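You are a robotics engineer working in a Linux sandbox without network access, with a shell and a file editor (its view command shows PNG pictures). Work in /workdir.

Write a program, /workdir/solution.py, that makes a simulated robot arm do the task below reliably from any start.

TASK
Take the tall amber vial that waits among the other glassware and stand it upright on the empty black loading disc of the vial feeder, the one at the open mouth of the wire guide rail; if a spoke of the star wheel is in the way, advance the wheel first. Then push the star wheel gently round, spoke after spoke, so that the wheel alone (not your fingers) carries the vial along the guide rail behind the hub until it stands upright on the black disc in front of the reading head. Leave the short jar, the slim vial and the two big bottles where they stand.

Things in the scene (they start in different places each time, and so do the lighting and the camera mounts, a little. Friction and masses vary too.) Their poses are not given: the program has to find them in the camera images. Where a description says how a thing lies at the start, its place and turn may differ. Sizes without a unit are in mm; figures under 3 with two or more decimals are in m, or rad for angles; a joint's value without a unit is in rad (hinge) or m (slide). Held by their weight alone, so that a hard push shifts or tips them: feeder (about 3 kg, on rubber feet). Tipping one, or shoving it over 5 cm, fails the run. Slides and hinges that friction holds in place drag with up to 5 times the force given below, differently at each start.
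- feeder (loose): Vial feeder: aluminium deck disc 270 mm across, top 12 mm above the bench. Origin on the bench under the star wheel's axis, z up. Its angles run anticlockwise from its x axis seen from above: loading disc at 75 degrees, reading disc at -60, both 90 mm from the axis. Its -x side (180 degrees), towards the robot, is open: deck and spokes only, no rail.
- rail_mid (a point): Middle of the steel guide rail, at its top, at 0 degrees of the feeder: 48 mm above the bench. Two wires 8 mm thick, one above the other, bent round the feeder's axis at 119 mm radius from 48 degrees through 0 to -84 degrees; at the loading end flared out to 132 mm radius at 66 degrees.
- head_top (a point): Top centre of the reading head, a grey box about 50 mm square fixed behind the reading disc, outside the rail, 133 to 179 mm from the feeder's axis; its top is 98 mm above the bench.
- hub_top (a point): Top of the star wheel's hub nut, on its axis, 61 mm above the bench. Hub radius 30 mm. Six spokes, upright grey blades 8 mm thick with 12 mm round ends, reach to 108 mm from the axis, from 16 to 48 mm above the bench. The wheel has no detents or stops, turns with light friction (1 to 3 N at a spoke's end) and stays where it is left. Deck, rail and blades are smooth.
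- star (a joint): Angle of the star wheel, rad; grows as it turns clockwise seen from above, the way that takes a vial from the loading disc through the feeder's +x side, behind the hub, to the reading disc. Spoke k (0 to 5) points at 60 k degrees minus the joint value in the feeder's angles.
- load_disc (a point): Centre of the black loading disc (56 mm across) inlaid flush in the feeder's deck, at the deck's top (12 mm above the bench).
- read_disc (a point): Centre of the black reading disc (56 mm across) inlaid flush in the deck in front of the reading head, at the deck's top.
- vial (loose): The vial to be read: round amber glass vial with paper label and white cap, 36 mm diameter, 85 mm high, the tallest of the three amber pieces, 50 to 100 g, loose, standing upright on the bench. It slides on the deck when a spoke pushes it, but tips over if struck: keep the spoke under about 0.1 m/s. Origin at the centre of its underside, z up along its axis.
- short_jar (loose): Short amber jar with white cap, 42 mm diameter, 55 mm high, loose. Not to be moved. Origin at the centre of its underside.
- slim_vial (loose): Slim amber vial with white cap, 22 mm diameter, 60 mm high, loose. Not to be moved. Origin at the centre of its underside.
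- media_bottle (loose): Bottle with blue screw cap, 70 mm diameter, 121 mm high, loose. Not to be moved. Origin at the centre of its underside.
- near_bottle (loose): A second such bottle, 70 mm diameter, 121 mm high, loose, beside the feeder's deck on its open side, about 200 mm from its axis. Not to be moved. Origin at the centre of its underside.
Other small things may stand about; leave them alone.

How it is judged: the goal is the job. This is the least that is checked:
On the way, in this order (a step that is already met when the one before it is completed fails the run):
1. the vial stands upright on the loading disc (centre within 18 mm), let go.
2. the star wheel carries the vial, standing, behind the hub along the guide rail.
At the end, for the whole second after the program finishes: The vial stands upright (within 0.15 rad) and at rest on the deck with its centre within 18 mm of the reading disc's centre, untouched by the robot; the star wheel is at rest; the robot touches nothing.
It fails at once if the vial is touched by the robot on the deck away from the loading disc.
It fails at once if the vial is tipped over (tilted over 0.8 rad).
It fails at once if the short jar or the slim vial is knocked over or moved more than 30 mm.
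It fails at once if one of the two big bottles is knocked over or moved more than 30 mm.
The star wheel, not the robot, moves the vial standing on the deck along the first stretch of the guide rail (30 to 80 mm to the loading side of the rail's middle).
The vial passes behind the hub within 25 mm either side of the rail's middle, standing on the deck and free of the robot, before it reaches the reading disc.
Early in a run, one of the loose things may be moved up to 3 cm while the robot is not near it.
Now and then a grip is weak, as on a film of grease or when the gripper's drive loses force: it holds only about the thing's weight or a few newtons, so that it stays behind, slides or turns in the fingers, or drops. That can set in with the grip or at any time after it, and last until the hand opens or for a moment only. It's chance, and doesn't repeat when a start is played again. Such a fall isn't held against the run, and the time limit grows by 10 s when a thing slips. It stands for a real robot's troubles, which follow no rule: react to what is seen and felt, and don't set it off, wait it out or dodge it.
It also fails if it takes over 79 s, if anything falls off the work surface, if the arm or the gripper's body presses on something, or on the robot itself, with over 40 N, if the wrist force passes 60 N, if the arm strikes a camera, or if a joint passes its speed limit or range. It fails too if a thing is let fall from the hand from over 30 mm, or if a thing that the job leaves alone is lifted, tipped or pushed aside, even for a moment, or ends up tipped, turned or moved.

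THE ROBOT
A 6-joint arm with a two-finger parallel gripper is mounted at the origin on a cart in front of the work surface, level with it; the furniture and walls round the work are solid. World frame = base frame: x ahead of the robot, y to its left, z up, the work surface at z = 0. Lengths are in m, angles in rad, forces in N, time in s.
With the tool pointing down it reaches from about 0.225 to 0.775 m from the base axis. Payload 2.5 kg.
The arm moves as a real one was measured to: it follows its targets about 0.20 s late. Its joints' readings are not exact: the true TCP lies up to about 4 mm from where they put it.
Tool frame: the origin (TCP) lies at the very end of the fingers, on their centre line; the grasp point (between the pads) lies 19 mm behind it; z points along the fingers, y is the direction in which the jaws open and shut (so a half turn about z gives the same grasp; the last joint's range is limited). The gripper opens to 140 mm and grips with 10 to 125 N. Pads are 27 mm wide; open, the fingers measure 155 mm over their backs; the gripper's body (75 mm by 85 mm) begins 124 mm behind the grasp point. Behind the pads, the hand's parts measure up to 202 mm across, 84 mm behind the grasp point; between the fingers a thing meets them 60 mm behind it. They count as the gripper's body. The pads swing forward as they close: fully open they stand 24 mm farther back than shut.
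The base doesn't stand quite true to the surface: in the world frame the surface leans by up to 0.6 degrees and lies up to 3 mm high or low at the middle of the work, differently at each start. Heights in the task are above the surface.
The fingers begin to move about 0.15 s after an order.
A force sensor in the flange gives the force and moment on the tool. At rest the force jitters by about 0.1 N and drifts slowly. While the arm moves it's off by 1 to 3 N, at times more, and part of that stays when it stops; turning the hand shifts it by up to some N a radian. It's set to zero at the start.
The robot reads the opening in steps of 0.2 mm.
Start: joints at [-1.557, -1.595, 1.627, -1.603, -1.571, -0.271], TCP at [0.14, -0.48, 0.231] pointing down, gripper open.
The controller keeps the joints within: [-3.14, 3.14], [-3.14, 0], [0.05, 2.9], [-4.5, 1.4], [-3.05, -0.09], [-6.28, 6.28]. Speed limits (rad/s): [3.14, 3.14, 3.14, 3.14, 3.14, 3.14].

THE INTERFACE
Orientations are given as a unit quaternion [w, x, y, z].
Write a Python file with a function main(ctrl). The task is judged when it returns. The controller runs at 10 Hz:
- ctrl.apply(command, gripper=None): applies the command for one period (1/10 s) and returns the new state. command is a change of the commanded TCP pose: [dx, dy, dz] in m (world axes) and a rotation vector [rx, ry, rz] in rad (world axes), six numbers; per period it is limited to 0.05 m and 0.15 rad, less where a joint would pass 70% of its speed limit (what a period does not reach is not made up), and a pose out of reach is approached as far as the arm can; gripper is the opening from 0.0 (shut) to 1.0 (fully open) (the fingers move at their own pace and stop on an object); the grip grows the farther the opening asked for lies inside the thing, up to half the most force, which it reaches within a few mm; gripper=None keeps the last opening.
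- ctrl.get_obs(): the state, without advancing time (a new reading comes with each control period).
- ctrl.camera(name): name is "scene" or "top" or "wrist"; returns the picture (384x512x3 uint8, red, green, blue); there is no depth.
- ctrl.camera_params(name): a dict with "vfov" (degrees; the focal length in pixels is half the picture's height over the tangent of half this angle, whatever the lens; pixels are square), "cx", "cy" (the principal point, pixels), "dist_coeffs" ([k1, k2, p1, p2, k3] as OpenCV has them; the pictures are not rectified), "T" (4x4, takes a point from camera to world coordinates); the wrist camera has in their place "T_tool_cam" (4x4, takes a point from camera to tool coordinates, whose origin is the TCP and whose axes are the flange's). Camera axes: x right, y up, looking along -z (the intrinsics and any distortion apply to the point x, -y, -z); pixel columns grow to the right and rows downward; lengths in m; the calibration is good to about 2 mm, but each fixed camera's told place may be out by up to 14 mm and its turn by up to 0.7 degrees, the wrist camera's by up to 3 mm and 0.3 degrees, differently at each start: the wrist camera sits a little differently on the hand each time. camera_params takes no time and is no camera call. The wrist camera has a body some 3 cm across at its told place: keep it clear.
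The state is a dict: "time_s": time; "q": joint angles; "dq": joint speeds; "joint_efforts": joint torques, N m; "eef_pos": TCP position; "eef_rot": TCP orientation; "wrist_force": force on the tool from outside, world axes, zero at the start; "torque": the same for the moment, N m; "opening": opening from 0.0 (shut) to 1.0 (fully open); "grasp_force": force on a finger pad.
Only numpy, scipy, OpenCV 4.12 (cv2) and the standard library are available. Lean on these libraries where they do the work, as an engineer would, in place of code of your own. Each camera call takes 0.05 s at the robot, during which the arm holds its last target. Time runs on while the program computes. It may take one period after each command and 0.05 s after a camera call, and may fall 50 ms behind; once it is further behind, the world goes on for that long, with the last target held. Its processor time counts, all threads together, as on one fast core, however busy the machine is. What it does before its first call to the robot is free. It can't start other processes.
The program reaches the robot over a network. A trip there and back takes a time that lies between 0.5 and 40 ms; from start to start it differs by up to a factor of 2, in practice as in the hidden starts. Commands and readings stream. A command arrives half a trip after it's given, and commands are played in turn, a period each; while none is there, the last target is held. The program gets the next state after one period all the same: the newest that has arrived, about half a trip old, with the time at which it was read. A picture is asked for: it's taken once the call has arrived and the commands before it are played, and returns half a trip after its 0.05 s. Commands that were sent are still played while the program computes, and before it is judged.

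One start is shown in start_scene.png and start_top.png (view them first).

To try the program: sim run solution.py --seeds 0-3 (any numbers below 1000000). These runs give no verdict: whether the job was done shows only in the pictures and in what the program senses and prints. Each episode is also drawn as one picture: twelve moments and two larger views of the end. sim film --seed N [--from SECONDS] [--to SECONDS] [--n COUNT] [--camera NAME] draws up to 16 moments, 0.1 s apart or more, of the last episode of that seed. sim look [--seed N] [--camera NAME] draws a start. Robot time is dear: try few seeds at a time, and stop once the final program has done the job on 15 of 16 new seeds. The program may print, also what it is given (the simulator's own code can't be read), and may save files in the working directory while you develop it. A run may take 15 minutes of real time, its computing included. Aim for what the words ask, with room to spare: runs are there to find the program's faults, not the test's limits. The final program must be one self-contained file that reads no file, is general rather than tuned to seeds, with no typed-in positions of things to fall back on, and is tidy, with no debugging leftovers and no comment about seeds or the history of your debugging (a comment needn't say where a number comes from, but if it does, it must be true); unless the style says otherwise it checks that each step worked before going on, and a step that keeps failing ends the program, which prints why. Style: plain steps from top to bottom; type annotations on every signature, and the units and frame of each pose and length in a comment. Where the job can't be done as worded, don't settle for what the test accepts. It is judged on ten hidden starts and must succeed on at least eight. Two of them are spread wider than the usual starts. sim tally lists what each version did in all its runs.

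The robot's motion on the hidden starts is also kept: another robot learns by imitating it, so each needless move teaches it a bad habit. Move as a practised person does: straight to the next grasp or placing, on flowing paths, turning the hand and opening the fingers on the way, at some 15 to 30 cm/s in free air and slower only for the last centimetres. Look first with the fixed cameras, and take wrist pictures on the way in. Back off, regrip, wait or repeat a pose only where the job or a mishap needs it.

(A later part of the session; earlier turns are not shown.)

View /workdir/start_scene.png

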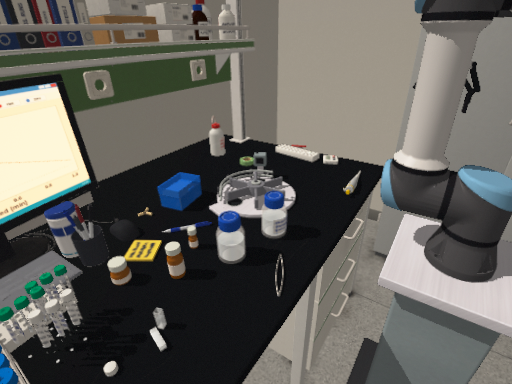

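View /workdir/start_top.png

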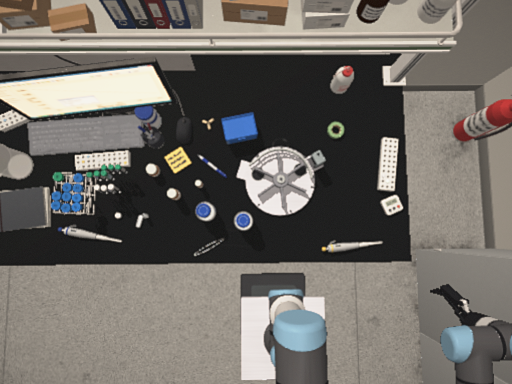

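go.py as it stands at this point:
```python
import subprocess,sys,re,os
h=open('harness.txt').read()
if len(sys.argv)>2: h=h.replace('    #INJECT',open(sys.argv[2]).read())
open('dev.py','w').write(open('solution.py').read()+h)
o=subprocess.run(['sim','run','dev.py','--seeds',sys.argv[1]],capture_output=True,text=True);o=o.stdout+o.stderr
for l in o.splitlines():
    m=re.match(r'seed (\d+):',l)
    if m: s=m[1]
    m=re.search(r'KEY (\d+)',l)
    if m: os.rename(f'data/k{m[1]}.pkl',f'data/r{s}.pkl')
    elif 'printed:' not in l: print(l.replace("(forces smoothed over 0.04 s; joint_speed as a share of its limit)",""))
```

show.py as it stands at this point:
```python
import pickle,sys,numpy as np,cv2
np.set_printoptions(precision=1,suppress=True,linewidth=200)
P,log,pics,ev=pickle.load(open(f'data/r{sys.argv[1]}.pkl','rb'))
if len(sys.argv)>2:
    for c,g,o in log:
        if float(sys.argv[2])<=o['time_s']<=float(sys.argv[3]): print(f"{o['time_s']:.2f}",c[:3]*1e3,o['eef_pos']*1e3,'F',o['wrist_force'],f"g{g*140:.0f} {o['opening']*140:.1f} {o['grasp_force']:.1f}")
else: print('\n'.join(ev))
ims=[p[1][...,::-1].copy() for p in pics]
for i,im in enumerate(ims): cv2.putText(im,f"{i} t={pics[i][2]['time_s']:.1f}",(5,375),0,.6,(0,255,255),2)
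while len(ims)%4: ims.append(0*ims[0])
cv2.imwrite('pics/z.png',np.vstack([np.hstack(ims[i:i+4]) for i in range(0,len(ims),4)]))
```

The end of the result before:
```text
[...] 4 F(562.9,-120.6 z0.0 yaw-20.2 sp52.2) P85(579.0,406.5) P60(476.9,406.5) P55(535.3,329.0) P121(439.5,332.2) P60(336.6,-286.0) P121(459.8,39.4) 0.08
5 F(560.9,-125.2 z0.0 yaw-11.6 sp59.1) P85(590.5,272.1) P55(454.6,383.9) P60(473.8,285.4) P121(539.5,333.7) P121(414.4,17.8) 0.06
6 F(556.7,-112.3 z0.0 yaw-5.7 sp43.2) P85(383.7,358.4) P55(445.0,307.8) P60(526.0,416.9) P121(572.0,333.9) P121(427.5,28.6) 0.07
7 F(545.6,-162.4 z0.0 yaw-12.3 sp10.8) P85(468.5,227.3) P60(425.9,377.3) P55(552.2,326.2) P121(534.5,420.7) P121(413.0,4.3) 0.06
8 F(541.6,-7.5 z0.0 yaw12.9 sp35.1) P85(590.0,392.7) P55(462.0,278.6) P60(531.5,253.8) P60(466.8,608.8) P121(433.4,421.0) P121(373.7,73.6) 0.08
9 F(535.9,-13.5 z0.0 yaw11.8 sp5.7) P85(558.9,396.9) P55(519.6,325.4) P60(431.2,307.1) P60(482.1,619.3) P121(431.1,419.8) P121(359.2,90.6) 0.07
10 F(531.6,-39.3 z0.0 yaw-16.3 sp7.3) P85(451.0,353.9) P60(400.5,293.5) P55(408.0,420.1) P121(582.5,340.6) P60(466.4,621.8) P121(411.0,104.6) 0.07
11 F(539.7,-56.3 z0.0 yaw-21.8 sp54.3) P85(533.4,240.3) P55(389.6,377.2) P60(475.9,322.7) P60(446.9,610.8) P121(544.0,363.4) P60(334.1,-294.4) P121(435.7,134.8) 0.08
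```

```bash
cd /workdir; python3 go.py 0-1; python3 show.py 1; python3 show.py 0; python3 show.py 0 0 100
```

View /workdir/pics/z.png

```text
seed 0: ran (15.88 s, 0.09 s of it while the program computed)
  peaks : {'wrist_N': 13.58, 'joint_speed': 0.35}
    Stopped: the vial is not seen standing on the loading disc.
seed 1: ran (26.77 s, 0.11 s of it while the program computed)
  peaks : {'wrist_N': 21.14, 'joint_speed': 0.45}
    Done: the vial stands 6 mm from the centre of the reading disc.
seed 0 drawn, picture: /workdir/pics/film_19_0.png
seed 1 drawn, picture: /workdir/pics/film_19_1.png
2 run
  0.0 pic0 track_feeder F(557.2,-15.2 z-1.5 yaw20.4 sp35.6)
  0.0 pic0 find_glassware P85(545.7,231.8) P60(508.5,437.0) P55(445.0,380.2) P60(456.5,630.7) P121(434.7,255.7) P121(365.4,36.4)
  3.0 pic1 track_feeder F(567.7,-34.9 z2.6 yaw20.7 sp35.3)
  6.7 pic2 track_feeder F(567.4,-31.6 z2.6 yaw20.9 sp46.1)
  6.7 pic2 push_spoke F(567.4,-31.6 z2.6 yaw20.9 sp46.1) 0.1527
  7.3 pic2 grasp_yaw 0.4687
  8.5 pic3 track_piece P85(577.0,206.2)
  8.7 pic3 track_piece None
  8.7 pic3 grasp_yaw 0.4687
  9.1 pic4 track_piece P85(577.2,206.4)
 10.6 pic4 carry_height 0.119
 11.8 pic5 track_feeder F(567.6,-32.3 z2.5 yaw20.9 sp46.6)
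 11.8 pic5 held_vial_base None
 13.7 pic6 track_piece P85(558.1,58.7)
 18.7 pic7 track_feeder F(568.2,-30.9 z3.0 yaw21.1 sp30.4)
 18.7 pic7 push_spoke F(568.2,-30.9 z3.0 yaw21.1 sp30.4) 0.1487
 23.8 pic8 track_feeder F(568.9,-30.3 z2.9 yaw21.1 sp14.9)
 23.8 pic8 push_spoke F(568.9,-30.3 z2.9 yaw21.1 sp14.9) 0.1444
 25.4 pic9 track_feeder F(568.0,-30.8 z2.1 yaw21.0 sp14.5)
 25.4 pic9 track_piece P85(643.6,-89.7)
  0.0 pic0 track_feeder F(572.2,-30.1 z15.1 yaw-22.5 sp17.0)
  0.0 pic0 find_glassware P85(504.0,366.6) P55(593.3,387.6) P60(469.5,304.9) P60(477.6,618.4) P121(561.8,295.8) P121(491.7,153.0)
  2.5 pic1 track_feeder F(568.4,-31.4 z5.7 yaw-22.1 sp17.1)
  5.5 pic2 track_feeder F(568.2,-29.3 z4.5 yaw-22.1 sp47.1)
  5.5 pic2 push_spoke F(568.2,-29.3 z4.5 yaw-22.1 sp47.1) 0.125
  6.2 pic2 grasp_yaw -1.1345
  7.8 pic3 track_piece P85(494.9,351.2)
  8.0 pic3 track_piece P55(581.9,391.7)
  8.0 pic3 track_piece P60(459.4,306.2)
  8.0 pic3 track_piece P121(551.1,297.0)
  8.0 pic3 grasp_yaw -1.3963
  8.5 pic4 track_piece P85(496.1,351.2)
  9.9 pic4 carry_height 0.192
 12.2 pic5 track_feeder F(568.9,-30.8 z2.6 yaw-21.7 sp46.2)
 12.2 pic5 held_vial_base None
 14.5 pic6 track_piece None
0.25 [ 4.4  5.6 -0.9] [ 140.6 -479.7  231.2] F [-0.4 -0.5  0.1] g0 140.1 0.0
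0.35 [ 8.8 11.2 -1.9] [ 142.4 -477.4  230.7] F [-0.7 -0.1  0. ] g0 134.1 0.0
0.45 [13.3 16.8 -2.8] [ 147.4 -471.2  229.7] F [-0.9 -0.9  0.2] g0 109.3 0.0
0.55 [14.9 18.9 -3.1] [ 156.5 -459.9  227.8] F [-1.5 -0.4 -0.9] g0 84.4 0.0
0.65 [14.9 18.9 -3.1] [ 168.8 -444.7  225.4] F [-1.8  0.5  0.1] g0 59.3 0.0
0.75 [14.9 18.9 -3.1] [ 182.8 -427.3  222.6] F [-2.9 -0.6  0.6] g0 34.2 0.0
0.85 [14.9 18.9 -3.1] [ 197.5 -409.   219.6] F [-2.2 -0.7  0.2] g0 9.4 0.0
0.95 [14.9 18.9 -3.1] [ 212.3 -390.3  216.4] F [-3.5 -0.7 -0.4] g0 0.0 0.0
1.05 [14.9 18.9 -3.1] [ 227.2 -371.5  213.3] F [-3.7 -0.1  0. ] g0 0.0 0.0
1.15 [14.9 18.9 -3.1] [ 242.2 -352.6  210.1] F [-3.8 -0.2 -0.1] g0 0.0 0.0
1.25 [14.9 18.9 -3.1] [ 257.1 -333.8  207. ] F [-5.  -0.4  0.1] g0 0.0 0.0
1.35 [14.9 18.9 -3.1] [ 272.  -314.9  203.8] F [-5.6 -0.2 -1. ] g0 0.0 0.0
1.45 [14.9 18.9 -3.1] [ 286.9 -296.   200.7] F [-6.  -1.6 -0.1] g0 0.0 0.0
1.55 [14.9 18.9 -3.1] [ 301.8 -277.2  197.5] F [-6.4 -0.7  0. ] g0 0.0 0.0
1.65 [14.9 18.9 -3.1] [ 316.7 -258.3  194.3] F [-6.6 -0.7  0.4] g0 0.0 0.0
1.75 [14.9 18.9 -3.1] [ 331.6 -239.5  191.3] F [-7.3 -1.1 -0.6] g0 0.0 0.0
1.85 [14.9 18.9 -3.1] [ 346.5 -220.6  188.1] F [-7.2 -2.2 -0.4] g0 0.0 0.0
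1.95 [14.9 18.9 -3.1] [ 361.4 -201.8  185. ] F [-7.2 -2.4 -0.4] g0 0.0 0.0
2.05 [14.9 18.9 -3.1] [ 376.3 -182.9  181.9] F [-7.8 -3.   0. ] g0 0.0 0.0
2.15 [14.9 18.9 -3.1] [ 391.1 -164.   178.7] F [-9.5 -2.9 -0.5] g0 0.0 0.0
2.25 [14.9 18.9 -3.1] [ 406.  -145.2  175.6] F [-9.2 -3.9  0.5] g0 0.0 0.0
2.35 [13.5 17.1 -2.8] [ 420.9 -126.3  172.5] F [-9.5 -4.4 -0.3] g0 0.0 0.0
2.45 [11.  13.9 -2.3] [ 435.1 -108.2  169.5] F [-9.9 -4.  -0.4] g0 0.0 0.0
2.55 [ 8.5 10.8 -1.8] [447.9 -91.7 166.8] F [-9.9 -5.1 -0.2] g0 0.0 0.0
2.73 [ 6.3  8.6 -9.1] [463.6 -71.1 163.2] F [-10.1  -5.4  -0.4] g0 0.0 0.0
2.83 [  3.4   5.4 -15.5] [469.4 -63.7 159. ] F [-10.5  -5.9   1.1] g0 0.0 0.0
2.92 [ -0.6   0.8 -19.9] [474.2 -57.  149.5] F [-9.3 -6.   0.7] g0 0.0 0.0
3.02 [ -1.8  -0.9 -16.8] [476.7 -52.8 134.8] F [-10.1  -6.6   1.1] g0 0.0 0.0
3.12 [ -1.3  -0.7 -12.4] [476.9 -51.2 118.2] F [-10.2  -6.2  -0.5] g0 0.0 0.0
3.23 [ -0.3  -0.1 -12. ] [476. -51. 103.] F [-10.4  -7.1   0.3] g0 0.0 0.0
3.33 [ -0.3  -0.1 -12. ] [475.3 -51.1  89.6] F [-10.   -7.   -0.1] g0 0.0 0.0
3.42 [ -0.3  -0.1 -12. ] [474.8 -51.2  77.1] F [-10.7  -6.6   0.3] g0 0.0 0.0
3.52 [ -0.2  -0.1 -10.6] [474.5 -51.3  65. ] F [-10.   -6.3  -0.4] g0 0.0 0.0
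3.62 [-0.1 -0.1 -6.1] [474.1 -51.5  53.5] F [-10.7  -6.8  -0.8] g0 0.0 0.0
3.73 [-0.3  1.1 -1.1] [473.7 -51.4  44.2] F [-11.   -6.7  -0.5] g0 0.0 0.0
3.83 [-0.4  2.3  0. ] [473.5 -51.   38.8] F [-10.3  -6.8  -0.3] g0 0.0 0.0
3.92 [-0.5  3.4  0. ] [473.1 -49.8  36.2] F [-10.7  -6.3  -0.3] g0 0.0 0.0
4.03 [-0.5  4.6  0. ] [472.7 -47.4  35.2] F [-10.5  -5.9   0. ] g0 0.0 0.0
4.12 [-0.3  5.8  0. ] [472.3 -44.   34.9] F [-10.1  -6.8  -0.1] g0 0.0 0.0
4.22 [0. 6. 0.] [471.9 -39.4  34.7] F [-9.8 -6.3  0.2] g0 0.0 0.0
4.33 [0.4 6.  0. ] [471.6 -34.1  34.7] F [-10.3  -5.1  -0.8] g0 -0.0 1.5
4.42 [0.8 6.  0. ] [471.6 -28.8  34.7] F [-11.3  -8.9   0.1] g0 -0.0 2.2
4.53 [1.1 5.9 0. ] [471.9 -22.9  34.7] F [-11.4  -7.9   1.1] g0 -0.0 2.2
4.62 [1.4 5.6 0. ] [472.7 -17.   34.7] F [-11.3  -8.1   1.4] g0 -0.0 2.2
4.72 [1.6 4.9 0. ] [473.8 -11.2  34.7] F [-11.2  -7.1   1.4] g0 -0.0 2.2
4.83 [1.6 4.3 0. ] [475.1  -5.8  34.7] F [-11.   -6.6   1.2] g0 -0.0 2.2
4.92 [1.5 3.6 0. ] [476.5  -0.9  34.7] F [-10.8  -5.9   1.9] g0 -0.0 2.2
5.03 [1.4 3.  0. ] [478.1   3.4  34.7] F [-10.5  -5.7   1.8] g0 -0.0 2.2
5.12 [1.2 2.4 0. ] [479.5   7.1  34.7] F [-11.1  -5.5   1.5] g0 -0.0 2.1
5.22 [0.9 1.8 0. ] [480.8  10.1  34.7] F [-9.7 -5.4  2. ] g0 -0.0 2.1
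5.33 [0.6 1.1 0. ] [482.   12.5  34.7] F [-9.8 -4.8  1.3] g0 -0.0 2.1
5.42 [0.1 0.1 0. ] [482.9  14.3  34.7] F [-9.8 -4.9  1.9] g0 -0.0 2.1
5.53 [0. 0. 0.] [483.4  15.4  34.7] F [-9.6 -5.   2.2] g0 -0.0 2.1
5.69 [-0.6 -1.3  7.3] [483.7  15.9  34.8] F [-8.6 -5.1 -1.4] g0 -0.0 2.0
5.79 [-1.1 -2.6 14.7] [483.4  15.7  37.6] F [-7.  -2.3 -1.2] g0 -0.0 0.4
5.89 [-1.7 -3.9 22. ] [483.   14.4  45.9] F [-6.9 -1.8 -0.9] g0 -0.0 0.0
5.99 [-1.9 -4.4 24.6] [482.1  11.8  60.7] F [-6.4 -0.7 -1. ] g0 -0.0 0.0
6.09 [-1.6 -3.6 20.5] [481.    8.1  80.7] F [-7.  -1.5 -0.6] g0 -0.0 0.0
6.19 [-1.3 -2.9 16.4] [479.7   4.3 101.9] F [-7.9 -2.7  0.1] g0 -0.0 0.0
6.29 [-0.6  3.3 13.1] [478.2   1.  121.2] F [-8.7 -3.4  0.6] g64 -0.0 0.0
6.39 [-0.   9.4  9.6] [476.9   0.5 137.6] F [-8.3 -3.5 -0. ] g64 6.0 0.0
6.49 [ 0.6 15.4  5.9] [476.2   4.5 150.7] F [-8.9 -3.5 -0.3] g64 30.6 0.0
6.59 [ 1.3 21.3  2. ] [476.1  14.  160.2] F [-8.6 -3.8 -0. ] g64 55.7 0.0
6.69 [ 1.6 24.7 -0.5] [476.8  29.3 166. ] F [-7.  -3.2  0.6] g64 64.1 0.0
6.79 [ 1.6 24.7 -0.5] [478.1  49.3 168.7] F [-8.  -3.  -0.1] g64 64.1 0.0
6.89 [ 1.6 24.7 -0.5] [479.6  72.1 169.5] F [-7.4 -2.6  1.2] g64 64.1 0.0
6.99 [ 1.6 24.7 -0.5] [481.2  96.  169.5] F [-6.7 -1.9  0.3] g64 64.1 0.0
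7.09 [ 1.6 24.7 -0.5] [482.8 120.4 169.3] F [-7.2 -1.   0.4] g64 64.1 0.0
7.19 [ 1.6 24.7 -0.5] [484.5 145.  168.9] F [-6.2 -0.8  0.6] g64 64.1 0.0
7.29 [ 1.6 24.7 -0.5] [486.1 169.6 168.4] F [-6.4 -1.1 -0.6] g64 64.1 0.0
7.39 [ 1.6 24.7 -0.5] [487.8 194.2 168. ] F [-5.5 -0.3  1.1] g64 64.1 0.0
7.49 [ 1.6 24.7 -0.5] [489.4 218.9 167.6] F [-4.9  0.1  0.7] g64 64.1 0.0
7.59 [ 1.6 24.7 -0.5] [491.1 243.5 167.1] F [-4.2 -0.3 -0.4] g64 64.1 0.0
7.69 [ 1.5 22.5 -0.4] [492.7 268.1 166.7] F [-4.   0.3  0.1] g64 64.1 0.0
7.79 [ 1.2 18.4 -0.4] [494.2 291.9 166.2] F [-3.   0.7 -0. ] g64 64.1 0.0
7.97 [ 0.9 12.9 -0.2] [495.9 324.1 165.4] F [-2.5  0.4 -0.1] g64 64.1 0.0
8.07 [ 0.2  8.2 -3.7] [496.5 335.6 165.1] F [-2.5  0.7  0.1] g64 64.1 0.0
8.17 [-0.5  1.8 -6.6] [497.  345.9 163.5] F [-2.4  0.5  0.4] g64 64.1 0.0
8.27 [-0.8 -3.  -6.8] [497.  352.5 159.6] F [-1.   0.9  0.1] g64 64.1 0.0
8.37 [-0.6 -2.1 -4.8] [496.6 354.6 154. ] F [-0.7 -0.2 -0.2] g64 64.1 0.0
8.47 [-0.3 -1.2 -2.8] [496.  354.  148.4] F [-0.3 -0.  -0.1] g64 64.1 0.0
8.63 [  0.1  -0.6 -10.3] [495.3 352.2 142. ] F [ 0.6 -0.6 -0.1] g64 64.1 0.0
8.73 [  0.5   0.2 -14.4] [495.4 351.5 136.8] F [ 1.4 -0.   1. ] g64 64.1 0.0
8.83 [ 0.3  0.1 -9.9] [495.5 351.2 127.2] F [ 0.7 -0.1 -0.2] g64 64.1 0.0
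8.93 [  0.   0. -12.] [495.8 351.1 116.3] F [-0.1 -0.2  0.2] g64 64.1 0.0
9.03 [  0.   0. -12.] [496.  351.2 105.1] F [ 0.9 -0.7  0.9] g64 64.1 0.0
9.13 [  0.   0. -12.] [496.1 351.1  93.5] F [ 1.  -0.2  0.4] g64 64.1 0.0
9.23 [  0.   0. -11.] [496.2 351.2  81.7] F [ 0.7 -0.  -0.3] g64 64.1 0.0
9.33 [ 0.   0.  -6.5] [496.2 351.2  70.2] F [ 1.3 -0.1 -0.6] g64 64.1 0.0
9.43 [ 0.   0.  -1.5] [496.1 351.2  60.7] F [ 0.8 -0.1 -0.2] g64 64.1 0.0
9.53 [0. 0. 0.] [496.  351.1  54.8] F [ 1.2 -0.3 -0.7] g27 64.1 0.0
9.63 [0. 0. 0.] [496.  351.2  52.1] F [ 1.1 -0.2 -0.3] g27 58.1 0.0
9.73 [0. 0. 0.] [496.1 351.1  51.2] F [-3.6 -3.1 20.3] g27 33.6 22.2
9.83 [0. 0. 0.] [496.5 351.3  51.5] F [-1.9 -1.5 11.5] g27 31.2 63.1
9.93 [0. 0. 0.] [496.5 351.4  51.5] F [-2.5 -1.5 12.2] g27 31.2 63.2
10.03 [0. 0. 8.] [496.4 351.3  51.6] F [ 0.  -0.5  4.6] g27 31.2 62.5
10.13 [ 0.  0. 16.] [495.9 351.1  53.8] F [ 1.3 -0.1 -2.8] g27 31.2 62.0
10.23 [ 0.  0. 24.] [495.9 351.   62.7] F [ 0.2  0.2 -2.5] g27 31.2 62.0
10.33 [ 0.  0. 27.] [496.1 351.1  78.7] F [ 1.2 -0.3 -2.8] g27 31.2 62.0
10.43 [ 0.   0.  23.1] [496.5 351.3 100.5] F [ 1.2 -0.1 -1.7] g27 31.2 62.0
10.53 [ 0.   0.  18.6] [496.8 351.4 124.1] F [ 1.3 -0.4 -0.7] g27 31.2 62.0
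10.63 [ 0.   0.  14.1] [496.9 351.5 145.8] F [ 1.6 -1.1 -0.7] g27 31.2 62.0
10.73 [ 2.4 -5.9 10.6] [496.8 351.3 164. ] F [ 0.9 -0.2 -1. ] g27 31.2 62.0
10.83 [  4.8 -11.6   6.9] [497.6 348.9 178.5] F [ 0.2  0.4 -1. ] g27 31.2 62.0
10.93 [  7.1 -17.3   3. ] [500.1 342.3 189.2] F [ 0.4  0.3 -1.3] g27 31.2 62.0
11.03 [  9.  -21.9  -0.4] [504.9 330.5 196.2] F [-0.   0.5 -0.4] g27 31.2 62.0
11.13 [  9.  -21.9  -0.4] [511.9 313.8 199.5] F [-0.8  0.3 -0.6] g27 31.2 62.0
11.23 [  9.  -21.9  -0.4] [520.1 294.  200.6] F [-1.2  1.4 -0.9] g27 31.2 62.0
11.33 [  9.  -21.9  -0.4] [528.8 272.8 200.7] F [-2.3  0.4 -1.2] g27 31.2 62.0
11.43 [  9.  -21.9  -0.4] [537.7 251.2 200.4] F [-2.   0.1 -2.1] g27 31.2 62.0
11.53 [  9.  -21.9  -0.4] [546.7 229.4 200.1] F [-3.  -0.1 -1.2] g27 31.2 62.0
11.63 [  9.  -21.9  -0.4] [555.6 207.5 199.7] F [-3.6 -0.3  0.1] g27 31.2 62.0
11.73 [  9.  -21.9  -0.4] [564.6 185.6 199.3] F [-3.2 -0.7 -0.8] g27 31.2 62.0
11.83 [  9.  -21.9  -0.4] [573.6 163.7 198.8] F [-5.2 -0.5 -1.3] g27 31.2 62.0
11.93 [  9.  -21.9  -0.4] [582.5 141.8 198.4] F [-4.2 -1.  -1. ] g27 31.2 62.0
12.03 [  7.5 -18.2  -0.4] [591.5 120.  198. ] F [-5.9 -1.3 -1.7] g27 31.2 62.0
12.13 [  6.  -14.6  -0.3] [599.8  99.5 197.5] F [-6.2 -1.4 -1.6] g27 31.2 62.0
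12.23 [  4.5 -10.9  -0.2] [607.   81.7 197.2] F [-6.7 -1.4 -0.7] g27 31.2 62.0
12.41 [ 3.6 -8.8 -7.7] [615.5  60.1 196.5] F [-7.8 -1.3 -1. ] g27 31.2 62.0
12.51 [  2.2  -5.6 -14.7] [618.7  52.6 193.5] F [-7.6 -0.8 -0.4] g27 31.2 62.0
12.61 [  0.3  -0.9 -20.2] [621.5  45.7 185. ] F [-7.7 -1.7  0.2] g27 31.2 62.0
12.71 [ -0.6   1.3 -18.1] [623.3  41.3 170.9] F [-7.6 -2.8 -0.1] g27 31.2 62.0
12.81 [ -0.5   1.  -13.6] [623.9  39.8 153.9] F [-7.7 -1.7 -0.9] g27 31.2 62.0
12.91 [-0.3  0.6 -9.1] [623.6  39.9 137.9] F [-7.7 -2.2 -1.6] g27 31.2 62.0
13.01 [ -0.    0.1 -12. ] [623.3  40.4 125. ] F [-7.3 -2.5 -0.8] g27 31.2 62.0
13.11 [ -0.    0.1 -12. ] [623.1  40.7 113.2] F [-7.7 -1.6 -1. ] g27 31.2 62.0
13.21 [ -0.    0.1 -12. ] [623.   41.  101.4] F [-7.4 -2.3 -0.8] g27 31.2 62.0
13.31 [-0.   0.1 -8.7] [622.9  41.1  89.5] F [-7.6 -2.  -1.2] g27 31.2 62.0
13.41 [-0.  0. -4.] [622.7  41.2  78.9] F [-7.7 -1.8 -1.4] g27 31.2 62.0
13.51 [ 0.   0.  -1.2] [622.6  41.3  71.1] F [-7.8 -1.6 -1.3] g27 31.2 62.0
13.61 [ 0.   0.  -1.2] [622.6  41.3  66.7] F [-7.5 -1.9 -1.1] g27 31.2 62.0
13.71 [ 0.   0.  -1.2] [622.6  41.3  64.1] F [-7.7 -2.1 -0.9] g27 31.2 62.0
13.81 [ 0.   0.  -1.2] [622.6  41.3  62.5] F [-9.3 -1.8  5.1] g27 31.2 62.7
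13.91 [0.  0.  2.7] [623.1  41.3  62.2] F [-11.   -1.5  15.1] g64 31.2 63.4
14.01 [0. 0. 0.] [622.9  41.3  62.1] F [-7.9 -1.7 -0.3] g64 37.2 0.0
14.11 [0. 0. 0.] [622.7  41.3  62.1] F [-7.7 -1.7  0.3] g64 61.7 0.0
14.21 [0. 0. 8.] [622.6  41.3  62.5] F [-7.6 -1.8 -0.3] g64 64.1 0.0
14.31 [ 0.  0. 16.] [622.5  41.4  65.7] F [-7.8 -1.8 -1. ] g64 64.1 0.0
14.41 [ 0.   0.  17.1] [622.5  41.3  74.6] F [-7.3 -2.2 -1. ] g64 64.1 0.0
14.51 [ 0.   0.  12.6] [622.8  41.3  88. ] F [-7.6 -1.8  0.4] g64 64.1 0.0
```

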